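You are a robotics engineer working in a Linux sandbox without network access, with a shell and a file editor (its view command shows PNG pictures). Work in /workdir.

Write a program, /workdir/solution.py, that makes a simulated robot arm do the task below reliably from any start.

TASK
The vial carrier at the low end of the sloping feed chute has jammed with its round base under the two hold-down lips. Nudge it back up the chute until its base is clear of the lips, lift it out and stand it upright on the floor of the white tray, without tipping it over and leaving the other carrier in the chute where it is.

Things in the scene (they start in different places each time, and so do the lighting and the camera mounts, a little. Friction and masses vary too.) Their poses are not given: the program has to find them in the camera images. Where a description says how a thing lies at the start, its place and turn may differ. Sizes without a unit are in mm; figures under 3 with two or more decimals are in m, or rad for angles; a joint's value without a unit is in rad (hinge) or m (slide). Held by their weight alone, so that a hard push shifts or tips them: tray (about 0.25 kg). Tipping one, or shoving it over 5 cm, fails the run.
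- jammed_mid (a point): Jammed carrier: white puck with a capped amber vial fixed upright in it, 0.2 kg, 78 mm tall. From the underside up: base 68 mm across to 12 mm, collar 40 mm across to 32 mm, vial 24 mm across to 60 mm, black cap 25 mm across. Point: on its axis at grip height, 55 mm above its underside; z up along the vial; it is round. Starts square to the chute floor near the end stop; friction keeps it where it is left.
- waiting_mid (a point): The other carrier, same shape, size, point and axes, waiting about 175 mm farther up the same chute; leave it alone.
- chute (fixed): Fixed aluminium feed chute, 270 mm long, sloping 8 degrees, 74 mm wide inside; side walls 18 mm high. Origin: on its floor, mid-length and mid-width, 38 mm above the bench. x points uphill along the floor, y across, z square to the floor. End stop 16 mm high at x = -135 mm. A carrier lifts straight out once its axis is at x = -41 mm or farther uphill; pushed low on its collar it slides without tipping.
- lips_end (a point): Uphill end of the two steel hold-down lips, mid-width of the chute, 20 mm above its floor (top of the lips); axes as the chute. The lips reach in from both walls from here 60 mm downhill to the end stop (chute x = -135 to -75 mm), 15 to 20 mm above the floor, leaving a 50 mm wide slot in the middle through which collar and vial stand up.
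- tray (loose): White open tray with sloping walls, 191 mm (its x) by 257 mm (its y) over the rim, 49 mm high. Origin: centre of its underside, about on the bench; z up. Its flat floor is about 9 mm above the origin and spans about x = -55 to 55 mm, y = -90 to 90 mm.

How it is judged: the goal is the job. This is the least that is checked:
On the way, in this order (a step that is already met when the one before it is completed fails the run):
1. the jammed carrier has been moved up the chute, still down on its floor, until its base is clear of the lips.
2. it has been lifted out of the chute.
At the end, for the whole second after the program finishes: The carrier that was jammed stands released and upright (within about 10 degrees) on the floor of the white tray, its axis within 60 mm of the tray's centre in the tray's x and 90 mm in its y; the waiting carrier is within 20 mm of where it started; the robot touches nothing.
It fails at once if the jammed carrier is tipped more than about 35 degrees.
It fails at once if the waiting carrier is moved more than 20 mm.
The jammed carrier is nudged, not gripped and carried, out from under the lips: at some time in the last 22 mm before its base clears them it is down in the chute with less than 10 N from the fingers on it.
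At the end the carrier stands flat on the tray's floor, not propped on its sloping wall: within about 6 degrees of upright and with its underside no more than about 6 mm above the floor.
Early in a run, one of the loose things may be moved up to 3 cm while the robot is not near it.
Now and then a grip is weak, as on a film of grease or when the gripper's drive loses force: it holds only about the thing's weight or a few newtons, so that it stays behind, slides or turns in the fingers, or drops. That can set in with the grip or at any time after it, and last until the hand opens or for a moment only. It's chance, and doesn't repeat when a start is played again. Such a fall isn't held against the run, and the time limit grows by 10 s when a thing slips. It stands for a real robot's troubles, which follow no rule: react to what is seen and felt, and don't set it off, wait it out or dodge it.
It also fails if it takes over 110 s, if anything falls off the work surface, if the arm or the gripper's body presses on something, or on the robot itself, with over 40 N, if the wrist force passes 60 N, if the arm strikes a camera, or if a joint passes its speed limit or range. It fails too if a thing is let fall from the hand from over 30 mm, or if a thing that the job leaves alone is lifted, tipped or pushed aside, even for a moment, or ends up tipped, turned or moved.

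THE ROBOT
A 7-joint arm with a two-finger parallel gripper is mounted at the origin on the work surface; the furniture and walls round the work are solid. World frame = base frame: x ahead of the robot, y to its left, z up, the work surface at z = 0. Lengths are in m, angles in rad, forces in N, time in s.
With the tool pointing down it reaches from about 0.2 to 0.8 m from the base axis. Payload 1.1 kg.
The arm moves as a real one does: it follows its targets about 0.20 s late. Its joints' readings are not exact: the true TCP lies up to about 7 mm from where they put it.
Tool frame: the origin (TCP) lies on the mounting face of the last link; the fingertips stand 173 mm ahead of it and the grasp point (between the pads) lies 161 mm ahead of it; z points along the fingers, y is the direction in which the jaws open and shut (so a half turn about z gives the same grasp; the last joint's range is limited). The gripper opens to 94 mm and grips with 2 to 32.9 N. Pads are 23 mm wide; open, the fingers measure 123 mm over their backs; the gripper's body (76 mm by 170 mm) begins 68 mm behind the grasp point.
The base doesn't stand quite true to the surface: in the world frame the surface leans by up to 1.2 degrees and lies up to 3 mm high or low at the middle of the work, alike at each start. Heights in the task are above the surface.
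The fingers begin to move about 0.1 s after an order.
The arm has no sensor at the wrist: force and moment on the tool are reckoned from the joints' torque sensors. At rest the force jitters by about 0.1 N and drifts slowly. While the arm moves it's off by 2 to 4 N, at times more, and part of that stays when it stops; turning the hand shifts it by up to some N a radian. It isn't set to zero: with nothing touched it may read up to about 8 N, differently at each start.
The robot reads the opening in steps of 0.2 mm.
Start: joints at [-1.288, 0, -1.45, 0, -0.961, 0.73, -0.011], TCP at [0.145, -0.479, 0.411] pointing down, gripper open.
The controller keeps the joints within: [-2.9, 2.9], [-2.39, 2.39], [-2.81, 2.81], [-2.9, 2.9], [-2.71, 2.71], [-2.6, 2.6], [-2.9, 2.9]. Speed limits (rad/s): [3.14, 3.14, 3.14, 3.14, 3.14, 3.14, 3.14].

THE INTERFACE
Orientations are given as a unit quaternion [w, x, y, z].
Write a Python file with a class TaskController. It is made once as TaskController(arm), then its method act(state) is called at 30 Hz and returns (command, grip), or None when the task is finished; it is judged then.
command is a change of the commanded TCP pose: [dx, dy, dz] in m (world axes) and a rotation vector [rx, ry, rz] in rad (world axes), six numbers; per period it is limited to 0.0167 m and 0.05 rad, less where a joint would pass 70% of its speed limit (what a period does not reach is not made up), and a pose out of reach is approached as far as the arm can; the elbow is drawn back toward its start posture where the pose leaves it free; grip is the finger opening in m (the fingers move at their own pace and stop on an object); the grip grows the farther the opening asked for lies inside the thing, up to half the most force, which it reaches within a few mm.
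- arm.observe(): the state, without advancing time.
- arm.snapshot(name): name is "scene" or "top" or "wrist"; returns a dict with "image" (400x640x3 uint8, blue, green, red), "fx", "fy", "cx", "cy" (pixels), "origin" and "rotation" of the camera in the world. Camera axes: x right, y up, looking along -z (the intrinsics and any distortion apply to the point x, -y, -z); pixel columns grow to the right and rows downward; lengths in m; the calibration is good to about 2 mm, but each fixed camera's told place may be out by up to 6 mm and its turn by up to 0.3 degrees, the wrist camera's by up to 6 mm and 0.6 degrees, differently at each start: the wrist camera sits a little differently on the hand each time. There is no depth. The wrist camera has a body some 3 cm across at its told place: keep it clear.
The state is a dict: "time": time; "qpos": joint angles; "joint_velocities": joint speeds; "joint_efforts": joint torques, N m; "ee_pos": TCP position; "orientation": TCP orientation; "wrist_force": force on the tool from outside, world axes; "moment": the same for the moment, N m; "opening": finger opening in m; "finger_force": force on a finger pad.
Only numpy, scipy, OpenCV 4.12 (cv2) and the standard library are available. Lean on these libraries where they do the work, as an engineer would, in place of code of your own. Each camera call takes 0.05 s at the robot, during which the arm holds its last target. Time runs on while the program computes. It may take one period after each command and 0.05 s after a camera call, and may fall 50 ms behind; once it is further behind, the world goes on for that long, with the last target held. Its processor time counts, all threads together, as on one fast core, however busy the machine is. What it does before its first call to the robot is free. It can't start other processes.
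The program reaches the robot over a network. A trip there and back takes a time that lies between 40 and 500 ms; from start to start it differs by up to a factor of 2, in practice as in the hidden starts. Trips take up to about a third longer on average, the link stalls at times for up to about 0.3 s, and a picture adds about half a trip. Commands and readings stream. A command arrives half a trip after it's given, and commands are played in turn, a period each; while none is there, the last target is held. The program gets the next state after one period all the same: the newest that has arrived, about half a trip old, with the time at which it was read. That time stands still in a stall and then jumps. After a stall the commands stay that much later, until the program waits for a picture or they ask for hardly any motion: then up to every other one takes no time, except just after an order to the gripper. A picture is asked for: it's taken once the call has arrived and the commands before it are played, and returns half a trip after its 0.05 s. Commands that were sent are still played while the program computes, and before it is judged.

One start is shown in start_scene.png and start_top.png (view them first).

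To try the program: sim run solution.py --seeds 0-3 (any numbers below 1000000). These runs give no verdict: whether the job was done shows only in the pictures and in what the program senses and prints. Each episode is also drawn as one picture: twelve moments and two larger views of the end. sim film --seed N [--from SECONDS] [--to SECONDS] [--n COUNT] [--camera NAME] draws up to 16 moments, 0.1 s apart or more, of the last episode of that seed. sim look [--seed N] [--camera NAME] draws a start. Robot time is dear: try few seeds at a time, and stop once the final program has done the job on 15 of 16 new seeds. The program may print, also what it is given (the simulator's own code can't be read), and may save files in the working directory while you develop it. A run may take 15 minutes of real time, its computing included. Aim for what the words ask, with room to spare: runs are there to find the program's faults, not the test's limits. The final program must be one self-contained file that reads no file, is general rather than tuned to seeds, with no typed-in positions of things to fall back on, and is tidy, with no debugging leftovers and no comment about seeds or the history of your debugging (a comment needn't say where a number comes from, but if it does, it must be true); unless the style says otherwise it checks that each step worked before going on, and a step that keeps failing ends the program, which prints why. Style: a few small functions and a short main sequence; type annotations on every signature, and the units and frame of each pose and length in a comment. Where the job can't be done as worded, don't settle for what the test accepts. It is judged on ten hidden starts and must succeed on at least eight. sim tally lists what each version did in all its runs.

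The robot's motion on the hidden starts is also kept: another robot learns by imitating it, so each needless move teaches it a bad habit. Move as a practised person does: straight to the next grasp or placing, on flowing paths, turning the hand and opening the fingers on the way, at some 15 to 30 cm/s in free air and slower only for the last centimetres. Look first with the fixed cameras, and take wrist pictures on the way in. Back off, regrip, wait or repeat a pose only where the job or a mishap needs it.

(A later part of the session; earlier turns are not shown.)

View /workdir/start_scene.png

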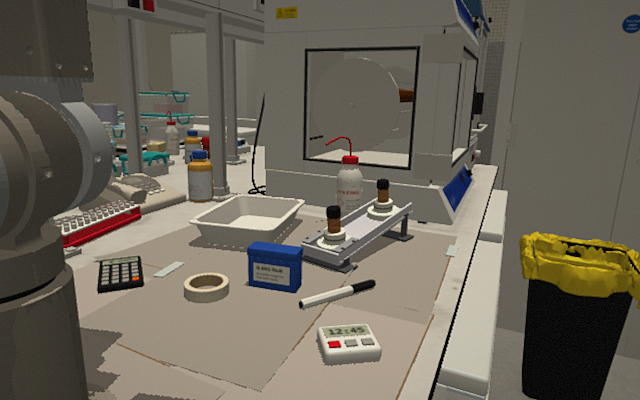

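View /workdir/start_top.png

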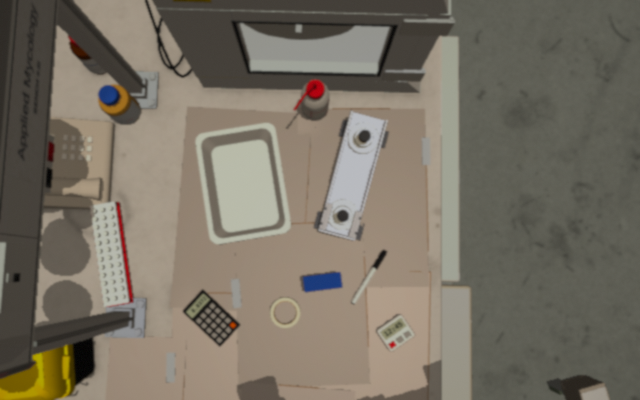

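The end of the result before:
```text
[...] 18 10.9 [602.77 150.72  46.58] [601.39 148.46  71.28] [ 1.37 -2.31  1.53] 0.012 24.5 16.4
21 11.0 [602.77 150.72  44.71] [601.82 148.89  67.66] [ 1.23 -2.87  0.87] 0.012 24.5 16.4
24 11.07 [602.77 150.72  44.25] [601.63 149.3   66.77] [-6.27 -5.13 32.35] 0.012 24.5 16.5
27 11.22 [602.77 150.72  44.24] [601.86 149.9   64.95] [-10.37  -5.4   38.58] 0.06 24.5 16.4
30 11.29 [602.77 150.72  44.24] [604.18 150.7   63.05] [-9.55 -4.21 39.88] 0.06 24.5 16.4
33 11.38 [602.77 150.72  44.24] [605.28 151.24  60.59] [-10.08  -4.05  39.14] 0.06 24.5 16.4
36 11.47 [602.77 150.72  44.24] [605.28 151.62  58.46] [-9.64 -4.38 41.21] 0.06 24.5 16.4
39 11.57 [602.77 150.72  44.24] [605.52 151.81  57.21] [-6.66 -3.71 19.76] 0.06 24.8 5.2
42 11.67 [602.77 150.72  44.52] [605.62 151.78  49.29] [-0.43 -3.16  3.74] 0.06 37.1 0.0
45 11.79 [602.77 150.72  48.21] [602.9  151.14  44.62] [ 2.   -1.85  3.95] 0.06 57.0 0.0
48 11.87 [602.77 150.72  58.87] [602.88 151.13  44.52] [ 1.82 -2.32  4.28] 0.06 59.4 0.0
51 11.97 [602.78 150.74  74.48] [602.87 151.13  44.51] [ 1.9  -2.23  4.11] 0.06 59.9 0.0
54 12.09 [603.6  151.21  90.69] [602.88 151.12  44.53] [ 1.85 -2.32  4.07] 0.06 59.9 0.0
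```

```bash
cd /workdir; cat solution.py fb.py wrap_tail.py > devb.py; sim run devb.py --seeds 27; cat solution.py
```

```text
seed 27: ran (22.72 s, 0.71 s of it while the program computed)
  peaks (forces smoothed over 0.04 s; joint_speed as a share of its limit): {'wrist_N': 6.37, 'joint_speed': 0.29}
  printed:
    Mishap: test.
    Done: the carrier stands upright on the tray's floor.
    /workdir/data/s_1799218990.194.pkl [0.32, 0.79, 0.79, 0.7, 0.71, 0.88, 0.44, 0.52, 0.86, 0.74, 0.69, 0.7, 0.76, 0.83, 0.86, 0.88, 0.8, 0.74, 0.78, 0.8, 0.32, 0.48, 0.4, 0.41, 0.37, 0.78, 0.8, 0.52, 0.5, 0.46, 0.84, 0.82, 0.84, 0.84, 0.83]
seed 27 drawn, picture: /workdir/pics/film_47_27.png
1 run
"""Nudge the jammed vial carrier out from under the chute's lips and stand it in the tray.

The open hand straddles the carrier with its jaws along the chute. The downhill finger pushes
the collar up the chute, then the hand rises to the vial, grips it and carries it to the tray.

Lengths are in m, angles in rad, forces in N, times in s, picture coordinates in pixels.
A Pose maps a thing's own frame into the world frame unless its comment says otherwise:
  chute    origin on its floor, mid-length and mid-width; x uphill, z square to the floor
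  carrier  origin at the centre of its underside; z up the vial
  tray     origin at the centre of its underside; y along its length, z up
  hand     origin midway between the fingertips; x along the jaws' travel, z toward the wrist
  camera   x right, y down, z ahead
"""
from collections import deque
from collections.abc import Callable, Generator, Sequence
from copy import copy
from itertools import permutations
from typing import Any, NamedTuple

import cv2
import numpy as np
from scipy import optimize
from scipy.spatial.transform import RigidTransform as Pose
from scipy.spatial.transform import Rotation

Array = np.ndarray
Steps = Generator[tuple[Array, float], None, Any]  # yields one (command, grip) per period

# Chute, in its own frame; the width, the slot and the screws as pictures show them.
SLOPE = np.radians(8)
CHUTE_HEIGHT = 0.038  # of its origin above the bench
CHUTE_HALF = (0.135, 0.041)  # half length, half width over the walls
LIPS_END_X, LIPS_TOP_Z, SLOT_HALF, WALL_TOP_Z = -0.075, 0.020, 0.0255, 0.018
SCREWS_X, SCREWS_Y, SCREW_RADIUS = (-0.1225, -0.0875), 0.039, 0.003  # heads on the lips
AT_STOP_X, CLEAR_X = -0.101, -0.041  # a carrier's axis at the end stop, and clear of the lips
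CARRIER_SPACING = 0.175

# Carrier, in its own frame: (radius, height) of its circular edges as pictures show them.
BASE, COLLAR, VIAL_FOOT = (0.0333, 0.012), (0.020, 0.032), (0.0112, 0.032)
CAP_FOOT, CAP = (0.0125, 0.060), (0.0125, 0.0765)

# Tray, in its own frame: (half x, half y, corner radius, height) of its edges as pictures show them.
RIM_OUTER = (0.091, 0.126, 0.025, 0.049)
RIM_INNER = (0.0794, 0.1136, 0.020, 0.049)
TRAY_FLOOR = (0.064, 0.099, 0.019, 0.009)
FLAT_ZONE = (0.021, 0.056)  # half x, half y within which a carrier's base is all on the flat floor

# The four holes of the plate on the hand, in the wrist camera's told frame, measured in pictures.
PLATE_CENTRE, PLATE_TILT, HOLE_SPACING = np.array([-0.0198, 0.0178, 0.050]), -0.14, 0.01445

# Hand and motion.
TCP_IN_HAND = Pose.from_components([0, 0, 0.173], Rotation.from_matrix([[0, 1, 0], [1, 0, 0], [0, 0, -1]]))
CAMERA_IN_HAND = Pose.from_components([-0.0224, -0.0765, 0.1522], Rotation.from_euler("ZYX", [np.pi, 0, 2.8588]))  # as told
PERIOD = 1 / 30
FAST, MEDIUM, PUSHING, SLOW, TURNING = 0.28, 0.16, 0.08, 0.04, 0.9  # m/s; TURNING in rad/s
OPEN, SHUT = 0.060, 0.012  # openings asked for: round the collar, and well inside the vial
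PUSH_Z, GRIP_Z, ABOVE_Z = 0.023, 0.039, 0.092  # fingertips above the carrier's underside
# Hand poses (x, y, z, yaw, pitch, roll) in the carrier's frame for wrist pictures. The first shows both
# lips past the cap and the fingers; its roll keeps the forearm from the shelf on the robot's left.
VIEW_LIPS, VIEW_PLACED = (0.020, 0.054, 0.132, 0, 0, 0.14), (0.015, 0.010, 0.125, 0, 0, 0)
NUDGED_X = CLEAR_X + 0.011  # where the nudge leaves the carrier's axis, chute frame
CARRY_Z = 0.090  # world height of the carried underside on the way; it clears the rim even after a slide
HOVER_Z = 0.033  # the same for the picture in the tray; from here a slipping carrier stays between the fingers
BUMP = 15.0  # change of wrist force that means the hand has met something
ATTEMPTS = 4


class Failure(Exception):
    """A step that cannot be completed; the text says why."""


class Mishap(Exception):
    """A step that went wrong and can be tried again; the carrier is somewhere about `near`."""

    def __init__(self, what: str, near: Pose) -> None:
        super().__init__(what)
        self.near = near


def pose(x: float = 0, y: float = 0, z: float = 0, yaw: float = 0, pitch: float = 0, roll: float = 0) -> Pose:
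    """A shift (m) and turn (rad) in the frame of whatever it is multiplied onto."""
    return Pose.from_components([x, y, z], Rotation.from_euler("ZYX", [yaw, pitch, roll]))


def heading(frame: Pose) -> float:
    """The direction of a frame's x axis about the world's z (rad)."""
    return float(frame.rotation.as_euler("ZYX")[0])


def lean(frame: Pose) -> float:
    """The angle between a frame's z axis and that of the frame it is given in (rad)."""
    return float(np.arccos(min(frame.as_matrix()[2, 2], 1.0)))


# ---------------------------------------------------------------- pictures

class View:
    """One picture and the camera that took it."""

    def __init__(self, shot: dict[str, Any]) -> None:
        self.image = shot["image"].astype(np.float32)
        self.focal = np.array([shot["fx"], shot["fy"]])
        self.centre = np.array([shot["cx"], shot["cy"]])
        turn = Rotation.from_quat(shot["rotation"], scalar_first=True)
        self.told = Pose.from_components(shot["origin"], turn) * pose(roll=np.pi)
        self.camera = self.told  # the best estimate of the camera's pose
        self.visible = np.ones(self.image.shape[:2], np.float32)  # 0 where edges are to be ignored

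    def project(self, points: Array) -> Array:
        """World points (..., 3) to pixels (..., 2)."""
        matrix = self.camera.as_matrix()
        local = (points - matrix[:3, 3]) @ matrix[:3, :3]
        return local[..., :2] / local[..., 2:] * self.focal + self.centre

    def at_height(self, pixel: Array, z: float | Array) -> Array:
        """The world point(s) seen at a pixel, at world height(s) z."""
        ray = self.camera.rotation.apply([*((pixel - self.centre) / self.focal), 1])
        origin = self.camera.translation
        return origin + np.multiply.outer((z - origin[2]) / ray[2], ray)

    def without(self, points: Array) -> "View":
        """This view with the convex hull of some world points ignored."""
        view = copy(self)
        view.visible = cv2.fillConvexPoly(self.visible.copy(), cv2.convexHull(self.project(points).astype(np.int32)), 0)
        return view

    def edges(self, blur: float) -> Array:
        """The gradient (rows, columns, 2), scaled so that faint and strong edges count about alike."""
        blue = np.log(self.image[..., 0] + 15)  # where white parts stand out from brown paper and amber glass
        smooth = cv2.GaussianBlur(blue, (0, 0), blur)
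        dx, dy = (cv2.Sobel(smooth, -1, *order, scale=blur / 8) for order in ((1, 0), (0, 1)))
        reach = 2 * round(2 * blur) + 1
        scale = self.visible / (cv2.dilate(cv2.magnitude(dx, dy), np.ones((reach, reach))) + 0.02)
        return cv2.merge([dx * scale, dy * scale])


def sample(image: Array, pixels: Array) -> Array:
    """An image's values at pixels (m, n, 2); zero outside it."""
    return cv2.remap(image, pixels.astype(np.float32), None, cv2.INTER_LINEAR)


# ---------------------------------------------------------------- outlines
# An outline has a row per edge point: position (m, the thing's frame), tangent, and polarity:
# +1 if brighter inside (to the left of the tangent, seen from above), -1 if darker, 0 if either.

def outline(corners: Array | Sequence[Sequence[float]], count: int, polarity: int = 0) -> Array:
    """Points evenly spaced along a polyline."""
    corners = np.asarray(corners)
    run = np.r_[0, np.cumsum(np.linalg.norm(np.diff(corners, axis=0), axis=1))]
    along = (np.arange(count) + 0.5) / count * run[-1]
    before, after = (np.column_stack([np.interp(along + step, run, c) for c in corners.T]) for step in (-2e-4, 2e-4))
    return np.column_stack([(before + after) / 2, after - before, np.full(count, polarity)])


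def circle(radius: float, z: float, x: float = 0, y: float = 0) -> Array:
    """A closed anticlockwise polyline."""
    angle = np.linspace(0, 2 * np.pi, 49)
    return np.column_stack([x + radius * np.cos(angle), y + radius * np.sin(angle), np.full(49, z)])


def rounded_box(half_x: float, half_y: float, radius: float, z: float) -> Array:
    """A closed anticlockwise polyline."""
    ring = circle(radius, z)
    ring[:, :2] += np.sign(ring[:, :2]) * [half_x - radius, half_y - radius]
    return np.vstack([ring[:-1], ring[:1]])


def tray_outline() -> Array:
    """Both edges of the rim and the edge of the floor."""
    return np.vstack([outline(rounded_box(*RIM_OUTER), 60, 1), outline(rounded_box(*RIM_INNER), 80, -1),
                      outline(rounded_box(*TRAY_FLOOR), 60, 1)])


def chute_outline() -> Array:
    """The lips with their screws, and the tops of the side walls."""
    length, width = CHUTE_HALF
    parts = []
    for side in (1, -1):
        lip = [(-length, side * SLOT_HALF), (LIPS_END_X, side * SLOT_HALF), (LIPS_END_X, side * width), (-length, side * width)]
        parts.append(outline([(x, y, LIPS_TOP_Z) for x, y in lip], 40))
        parts.append(outline([(x, side * width, WALL_TOP_Z) for x in (LIPS_END_X, length)], 16))
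        parts += [outline(circle(SCREW_RADIUS, LIPS_TOP_Z + 0.001, x, side * SCREWS_Y), 24, -1) for x in SCREWS_X]
    return np.vstack(parts)


def held_outline() -> Array:
    """The side of a carrier that the wrist camera sees below the fingers."""
    near_side = slice(24, None)
    return np.vstack([outline(circle(*BASE)[near_side], 40), outline(circle(BASE[0], 0.001)[near_side], 30),
                      outline(circle(*COLLAR)[near_side], 30, 1), outline(circle(*VIAL_FOOT)[28:45], 20, -1)])


def vial_outline(view: View, carrier: Pose) -> Array:
    """The dark silhouette of vial and cap, as this camera sees it."""
    points = np.vstack([circle(*edge) for edge in (VIAL_FOOT, CAP_FOOT, CAP)])
    hull = cv2.convexHull(view.project(carrier.apply(points)).astype(np.float32), clockwise=True, returnPoints=False)
    return outline(points[np.append(hull, hull[0])], 80, -1)


def round_vial(carrier: Pose, margin: float) -> Array:
    """World points that enclose a carrier's vial with a margin (m)."""
    return carrier.apply(np.vstack([circle(radius + margin, z) for radius, z in (VIAL_FOOT, CAP)]))


def moved(edges: Array, frame: Pose) -> Array:
    """An outline carried into another frame."""
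    return np.column_stack([frame.apply(edges[:, :3]), frame.rotation.apply(edges[:, 3:6]), edges[:, 6]])


def seen_as(view: View, edges: Array, frame: Pose) -> tuple[Array, Array]:
    """An outline's pixels and its unit normals in the picture, pointing inward."""
    pixels = view.project(frame.apply(edges[:, :3]))
    along = view.project(frame.apply(edges[:, :3] + edges[:, 3:6])) - pixels
    return pixels, along[:, ::-1] * [1, -1] / np.linalg.norm(along, axis=1, keepdims=True)


def align(view: View, edges: Array, guess: Pose, reach: Sequence[float], step: Sequence[float],
          blur: float = 1.0) -> tuple[Pose, float]:
    """The pose near `guess` that lays an outline best on the picture's edges, and its score (at most 1).

    `reach` and `step` give the search grid as (x, y, z, turn about x, y, z) in the guess's frame.
    A coordinate with zero step is held; one with zero reach is only polished.
    """
    field, matrix = view.edges(blur), guess.as_matrix()
    points, polarity = edges[:, :3], edges[:, 6]
    _, inward = seen_as(view, edges, guess)
    unit = np.eye(6)[np.flatnonzero(step)] * step

    def cost(steps: Array) -> Array:
        moves = np.atleast_2d(steps) @ unit
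        turned = points @ Rotation.from_rotvec(moves[:, 3:]).as_matrix().transpose(0, 2, 1)
        seen = sample(field, view.project((turned + moves[:, None, :3]) @ matrix[:3, :3].T + matrix[:3, 3]))
        across = seen[..., 0] * inward[:, 0] + seen[..., 1] * inward[:, 1]
        return -np.where(polarity, polarity * across, np.abs(across)).mean(axis=1)

    axes = [np.arange(-round(r / s), round(r / s) + 1.0) for r, s in zip(reach, step) if s]
    grid = np.stack(np.meshgrid(*axes), axis=-1).reshape(-1, len(axes))
    start = grid[cost(grid).argmin()]
    simplex = np.vstack([start, start + 0.7 * np.eye(len(axes))])
    best = optimize.minimize(lambda steps: cost(steps)[0], start, method="Nelder-Mead",
                             options={"initial_simplex": simplex, "xatol": 0.05, "fatol": 1e-3})
    move = best.x @ unit
    return guess * Pose.from_components(move[:3], Rotation.from_rotvec(move[3:])), -float(best.fun)


# ---------------------------------------------------------------- finding things

def wrist_view(shot: dict[str, Any]) -> View:
    """A wrist picture, its camera pose corrected by the four holes in the plate on the hand."""
    view = View(shot)
    plate = view.camera * pose(*PLATE_CENTRE, roll=PLATE_TILT + np.pi)
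    half = HOLE_SPACING / 2
    holes = np.vstack([outline(circle(0.001, 0, x, y), 12, -1) for x in (-half, half) for y in (-half, half)])
    seen, _ = align(view, holes, plate, (0.006, 0.006, 0.006, 0, 0, 0), (0.0006, 0.0006, 0.002, 0, 0, 0), blur=2)
    seen, score = align(view, holes, seen, [0] * 6, (0.0002, 0.0002, 0.0006, 0, 0, 0.005))
    if score < 0.4:
        raise Failure("the wrist camera does not show the plate on the hand")
    view.camera = plate * seen.inv() * view.camera
    border = np.array([[-1.9, 1.85, 0], [1.9, 1.85, 0], [1.9, -3, 0], [-1.9, -3, 0]]) * half
    return view.without(plate.apply(border))


def find_carriers(top: View, scene: View) -> tuple[Pose, Pose]:
    """The jammed and the waiting carrier: two black caps from above, told apart from the side."""
    grey = np.log(cv2.cvtColor(top.image, cv2.COLOR_BGR2GRAY) + 10)
    inner, outer = (cv2.GaussianBlur(grey, (0, 0), blur) for blur in (3, 7))
    ring = cv2.circle(np.zeros((23, 23), np.uint8), (11, 11), 11, 1)
    blob = outer - inner
    peaks = np.argwhere((blob == cv2.dilate(blob, np.ones((9, 9)))) & (blob > 0.15))
    spot = blob + cv2.erode(cv2.GaussianBlur(grey, (0, 0), 1.5), ring) - inner  # dark, and bright all round
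    low_z = CHUTE_HEIGHT + AT_STOP_X * np.sin(SLOPE) + CAP[1]
    caps = [(spot[v, u], *top.at_height(np.array([u, v]), low_z + np.array([0, CARRIER_SPACING * np.sin(SLOPE)])))
            for v, u in peaks]
    caps = [cap for cap in caps if 0.2 < np.hypot(*cap[1][:2]) < 0.85]
    pairs = [(min(dark_a, dark_b), low, high) for (dark_a, low, _), (dark_b, _, high) in permutations(caps, 2)
< truncated lines 284-356 >
...< 0.3:
        raise Failure("the wrist camera does not show the tray")
    return tray


def find_slide(view: View) -> float:
    """How far the held carrier has slid down in the fingers (m); 0 if too little to tell."""
    gripped, edges = view.told * CAMERA_IN_HAND.inv() * pose(z=-GRIP_Z - 0.001), held_outline()
    _, firm_score = align(view, edges, gripped, (0.001, 0.005, 0, 0, 0, 0), (0.001, 0.001, 0, 0, 0, 0))
    slid, score = align(view, edges, gripped * pose(z=-0.018), (0.001, 0.008, 0.018, 0, 0, 0), (0.001, 0.001, 0.002, 0, 0, 0))
    slide = -gripped.inv().apply(slid.translation)[2]
    return float(slide) if slide > 0.005 and score > firm_score + 0.06 else 0.0


def support_under(point: Array, chute: Pose, tray: Pose, yaw: float) -> Pose:
    """The pose of a carrier standing below a world point: in the chute, in the tray or on the bench."""
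    x, y, _ = chute.inv().apply(point)
    if abs(x) < CHUTE_HALF[0] and abs(y) < CHUTE_HALF[1]:
        return chute * pose(x, y)
    in_tray = np.all(np.abs(tray.inv().apply(point)[:2]) < RIM_INNER[:2])
    z = tray.translation[2] + TRAY_FLOOR[3] if in_tray else chute.translation[2] - CHUTE_HEIGHT
    return pose(point[0], point[1], z, yaw)


def find_released(view: View, near: Pose, chute: Pose, tray: Pose, waiting: Pose) -> Pose:
    """The carrier, standing or propped within some 7 cm of `near`, in a wrist picture."""
    view = view.without(round_vial(waiting, 0.013))
    floor = support_under(near.translation, chute, tray, heading(near))
    carrier, _ = align(view, vial_outline(view, floor), floor, (0.075, 0.075, 0, 0, 0, 0), (0.003, 0.003, 0, 0, 0, 0), 2.5)
    floor = support_under(carrier.translation, chute, tray, heading(near))
    carrier, flat_score = align(view, vial_outline(view, floor), floor, (0.02, 0.02, 0, 0, 0, 0), (0.002, 0.002, 0, 0, 0, 0), 1.5)
    propped, grip_point = carrier, pose(z=0.055)
    for _ in range(3):
        edges = moved(vial_outline(view, propped), grip_point.inv())
        turned, score = align(view, edges, propped * grip_point, (0.004, 0.004, 0, 0.2, 0.2, 0), (0.002, 0.002, 0, 0.1, 0.1, 0), 1.5)
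        propped = turned * grip_point.inv()
        local = floor.inv() * propped  # a leaning carrier rests on the edge of its base
        propped = pose(z=BASE[0] * np.sin(lean(local)) - local.translation[2]) * propped
    if score < 0.55:
        raise Failure("the wrist camera does not show the carrier standing where it was let go")
    return carrier if flat_score > score - 0.1 or lean(local) < 0.1 else propped


def survey(view: View, near: Pose, chute: Pose, tray: Pose, waiting: Pose) -> tuple[Pose, Pose, Pose]:
    """The released carrier, the chute and the tray; the one that the carrier is in is measured anew."""
    if np.all(np.abs(tray.inv().apply(near.translation)[:2]) < RIM_OUTER[:2]):
        tray = refine_tray(view, tray)
    elif np.all(np.abs(chute.inv().apply(near.translation)[:2]) < (CHUTE_HALF[0], 0.015)):
        chute = refine_chute(view, chute, find_released(view, near, chute, tray, waiting), 0.006)
    return find_released(view, near, chute, tray, waiting), chute, tray


# ---------------------------------------------------------------- motion

class Leg(NamedTuple):
    """A straight piece of the hand's path."""
    goal: Pose  # hand
    speed: float  # m/s
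    grip: float  # finger opening asked for on the way


class Robot:
    """The arm's newest state, and the hand pose and finger opening last commanded."""

    def __init__(self, arm: Any) -> None:
        self.arm, self.state = arm, arm.observe()
        self.target, self.grip = self.hand(), self.state["opening"]

    def hand(self) -> Pose:
        """The hand's pose as the joints read."""
        turn = Rotation.from_quat(self.state["orientation"], scalar_first=True)
        return Pose.from_components(self.state["ee_pos"], turn) * TCP_IN_HAND.inv()

    def holding(self) -> bool:
        """Whether the fingers stand as wide as the vial."""
        return 0.019 < self.state["opening"] < 0.030

    def look(self) -> View:
        """A wrist picture, taken when the commands sent so far have been played."""
        return wrist_view(self.arm.snapshot("wrist"))

    def command(self, hand: Pose) -> tuple[Array, float]:
        """The command that makes `hand` the target."""
        old, new = self.target * TCP_IN_HAND, hand * TCP_IN_HAND
        self.target = hand
        return np.r_[new.translation - old.translation, (new.rotation * old.rotation.inv()).as_rotvec()], self.grip

    def set_grip(self, opening: float) -> tuple[Array, float]:
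        """The command that holds the hand still and asks for a finger opening."""
        self.grip = opening
        return np.zeros(6), opening

    def move(self, legs: Sequence[Leg], stop: Callable[[], bool] = lambda: False) -> Steps:
        """Flow through the legs with rounded corners; brake and return False if `stop` says so."""
        start = self.target.rotation
        path, grips = [np.r_[self.target.translation, 0, 0, 0]], []
        for goal, speed, grip in legs:
            end = np.r_[goal.translation, (goal.rotation * start.inv()).as_rotvec()]
            shift, turn = np.linalg.norm((end - path[-1]).reshape(2, 3), axis=1)
            count = max(1, round(max(shift / speed, turn / TURNING) / PERIOD))
            path += list(np.linspace(path[-1], end, count + 1)[1:])
            grips += [grip] * count
        weights = np.hanning(14)[1:-1]
        recent = deque([path[0]] * len(weights), maxlen=len(weights))

        def advance(point: Array) -> tuple[Array, float]:
            recent.append(point)
            smooth = np.average(recent, axis=0, weights=weights)
            return self.command(Pose.from_components(smooth[:3], Rotation.from_rotvec(smooth[3:]) * start))

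        stopped = False
        for point, self.grip in zip(path[1:], grips):
            yield advance(point)
            if stopped := stop():
                break
        for _ in weights[1:]:
            yield advance(recent[-1])
        return not (stopped or stop())

    def wait(self, done: Callable[[], bool], limit: float) -> Steps:
        """Hold still until `done`, for at most `limit` seconds; return whether it came true."""
        for _ in range(round(limit / PERIOD)):
            if done():
                return True
            yield self.set_grip(self.grip)
        return False

    def bump_guard(self) -> Callable[[], bool]:
        """A test of whether the wrist force has changed much since now."""
        rest = np.array(self.state["wrist_force"])
        return lambda: bool(np.linalg.norm(self.state["wrist_force"] - rest) > BUMP)


# ---------------------------------------------------------------- the job

def inspect(robot: Robot, find: Callable[[View], Any]) -> Steps:
    """What `find` makes of a wrist picture; a poor picture is taken again from a little aside."""
    for aside in (pose(0.03, 0, 0.005), pose(-0.06, 0, 0.005)):
        try:
            return find(robot.look())
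        except Failure as failure:
            print(f"Looking again: {failure}.")
        yield from robot.move([Leg(robot.target * aside, MEDIUM, robot.grip)])
    return find(robot.look())


def under_lips(carrier: Pose, chute: Pose) -> bool:
    """Whether the carrier stands in the chute with its base at or under the lips."""
    x, y, _ = chute.inv().apply(carrier.translation)
    return -CHUTE_HALF[0] < x < CLEAR_X + 0.004 and abs(y) < 0.01


def stands_in_tray(carrier: Pose, tray: Pose) -> bool:
    """Whether the carrier is upright with all of its base on the tray's flat floor."""
    local = tray.inv() * carrier
    return lean(local) < 0.1 and bool(np.all(np.abs(local.translation[:2]) < FLAT_ZONE))


def nudge(robot: Robot, carrier: Pose, chute: Pose) -> Steps:
    """Straddle the carrier, push its collar uphill with the downhill finger and rise to the vial.

    Returns where the carrier should now stand; `grip` confirms it by finding the vial there.
    """
    x, y, _ = chute.inv().apply(carrier.translation)
    lead = OPEN / 2 - COLLAR[0]  # of the hand over the carrier's axis while the finger touches the collar
    path = [(x + 0.002, y, ABOVE_Z, MEDIUM), (x + 0.002, y, PUSH_Z + 0.012, MEDIUM), (x + 0.002, y, PUSH_Z, PUSHING),
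            (NUDGED_X + lead - 0.004, 0, PUSH_Z, PUSHING), (NUDGED_X + lead + 0.002, 0, PUSH_Z, SLOW),
            (NUDGED_X, 0, GRIP_Z, PUSHING)]
    if not (yield from robot.move([Leg(chute * pose(*point), speed, OPEN) for *point, speed in path], robot.bump_guard())):
        raise Mishap("the hand met something while nudging", carrier)
    return chute * pose(NUDGED_X)


def reach(robot: Robot, carrier: Pose) -> Steps:
    """Lower the open fingers round the vial of a carrier that stands free."""
    path = [(ABOVE_Z, MEDIUM), (GRIP_Z + 0.012, MEDIUM), (GRIP_Z, SLOW)]
    if not (yield from robot.move([Leg(carrier * pose(z=z), speed, OPEN) for z, speed in path], robot.bump_guard())):
        raise Mishap("the hand met something on the way to the vial", carrier)


def grip(robot: Robot, carrier: Pose) -> Steps:
    """Close on the vial and confirm it by opening and force; a feeble grip is taken anew."""
    for _ in range(2):
        robot.grip = SHUT
        if (yield from robot.wait(lambda: robot.holding() and robot.state["finger_force"] > 8, 1.8)):
            return
        if not robot.holding():
            break
        print("The grip is feeble; taking it anew.")
        yield from release(robot)
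    raise Mishap("the fingers have no firm hold of the vial", carrier)


def release(robot: Robot) -> Steps:
    """Open the fingers until they are clear of the vial."""
    robot.grip = OPEN
    if not (yield from robot.wait(lambda: robot.state["opening"] > 0.030, 3.0)):
        raise Failure("the fingers do not open")


def check_held(robot: Robot, near: Pose) -> None:
    """Raise a Mishap if the vial is no longer between the fingers."""
    if not robot.holding():
        raise Mishap("the carrier slipped out of the fingers", near)


def carry(robot: Robot, carrier: Pose, chute: Pose, tray: Pose) -> Steps:
    """Lift the carrier straight out, swing it away from its neighbour and bring it upright into the tray."""
    yaw = heading(tray) + np.pi / 2  # lengthwise, the whole hand stays within the tray's outline
    yaw -= np.pi * round((yaw - heading(robot.target)) / np.pi)
    lift = carrier * pose(z=GRIP_Z + max(0.03, CARRY_Z - carrier.translation[2]))
    legs = [Leg(carrier * pose(z=GRIP_Z + 0.008), PUSHING, SHUT), Leg(lift, MEDIUM, SHUT)]
    aside = chute.inv().apply(tray.translation)[1] - chute.inv().apply(carrier.translation)[1]
    if abs(aside) > 0.12:
        legs.append(Leg(lift * pose(0.008, np.copysign(0.04, aside), 0.003), FAST, SHUT))
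    legs += [Leg(pose(*tray.translation[:2], z + GRIP_Z, yaw), speed, SHUT)
             for z, speed in ((CARRY_Z - 0.01, FAST), (HOVER_Z, MEDIUM))]
    bumped, last_held = robot.bump_guard(), robot.hand()

    def trouble() -> bool:
        nonlocal last_held
        if robot.holding():
            last_held = robot.hand()
        return bumped() or not robot.holding()

    if (yield from robot.move(legs, trouble)):
        return
    check_held(robot, support_under(last_held.translation, chute, tray, heading(last_held)))
    yield from robot.move([Leg(lift, MEDIUM, SHUT), Leg(carrier * pose(z=GRIP_Z), PUSHING, SHUT)])
    raise Mishap("the carrier caught on something and was put back", carrier)


def set_down(robot: Robot, tray: Pose, slide: float) -> Steps:
    """Lower the carrier onto the middle of the tray's floor; returns its pose there."""
    spot = pose(*tray.apply([0, 0, TRAY_FLOOR[3]]), heading(robot.target))
    touch, bumped = spot * pose(z=GRIP_Z + slide), robot.bump_guard()
    gap = robot.target.translation[2] - touch.translation[2]
    legs = [Leg(touch * pose(z=np.clip(gap, 0, 0.008)), PUSHING, SHUT), Leg(touch * pose(z=-0.002), SLOW, SHUT)]
    yield from robot.move(legs, lambda: bumped() or not robot.holding())
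    yield from robot.wait(lambda: bumped() or not robot.holding()
                          or robot.hand().translation[2] < touch.translation[2] + 0.003, 1.2)
    check_held(robot, spot)
    return spot


def withdraw(robot: Robot, near: Pose, viewpoint: Sequence[float]) -> Steps:
    """Let go, rise clear of the vial and go to a viewpoint in the frame of `near`."""
    if robot.holding():
        yield from release(robot)
    height = near.inv().apply(robot.target.translation)[2]
    legs = [Leg(robot.target * pose(z=ABOVE_Z - height), MEDIUM, OPEN)] if height < ABOVE_Z else []
    raised = near * pose(z=max(0.0, height + 0.02 - viewpoint[2]))
    yield from robot.move([*legs, Leg(raised * pose(*viewpoint), MEDIUM, OPEN)])


def job(robot: Robot) -> Steps:
    """The main sequence."""
    top, scene = View(robot.arm.snapshot("top")), View(robot.arm.snapshot("scene"))
    (rough, waiting), tray = find_carriers(top, scene), find_tray(top)
    yield from robot.move([Leg(rough * pose(*VIEW_LIPS), FAST, OPEN)])
    carrier, chute = yield from inspect(robot, lambda view: find_jammed(view, rough))
    offset = np.clip(carrier.translation - rough.translation, -0.015, 0.015)[:2]  # the top camera's error

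    for _ in range(ATTEMPTS):
        try:
            if under_lips(carrier, chute):
                carrier = yield from nudge(robot, carrier, chute)
            else:
                yield from reach(robot, carrier)
            yield robot.set_grip(SHUT)
            tray = follow_tray(View(robot.arm.snapshot("top")), tray, offset)  # while the fingers close
            yield from grip(robot, carrier)
            yield from carry(robot, carrier, chute, tray)
            tray, slide = yield from inspect(robot, lambda view: (refine_tray(view, tray), find_slide(view)))
            near, viewpoint = (yield from set_down(robot, tray, slide)), VIEW_PLACED
        except Mishap as mishap:
            print(f"Mishap: {mishap}.")
            near, viewpoint = mishap.near, VIEW_LIPS
        yield from withdraw(robot, near, viewpoint)
        carrier, chute, tray = yield from inspect(robot, lambda view: survey(view, near, chute, tray, waiting))
        if stands_in_tray(carrier, tray):
            print("Done: the carrier stands upright on the tray's floor.")
            return
    raise Failure(f"the carrier does not stand in the tray after {ATTEMPTS} attempts")


class TaskController:
    """Plays the job, one command per period."""

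    def __init__(self, arm: Any) -> None:
        self.robot = Robot(arm)
        self.steps = job(self.robot)

    def act(self, state: dict[str, Any]) -> tuple[Array, float] | None:
        """The next command, or None when the job is done or given up."""
        self.robot.state = state
        try:
            return next(self.steps, None)
        except Failure as failure:
            print(f"Stopped: {failure}.")
            return None
```

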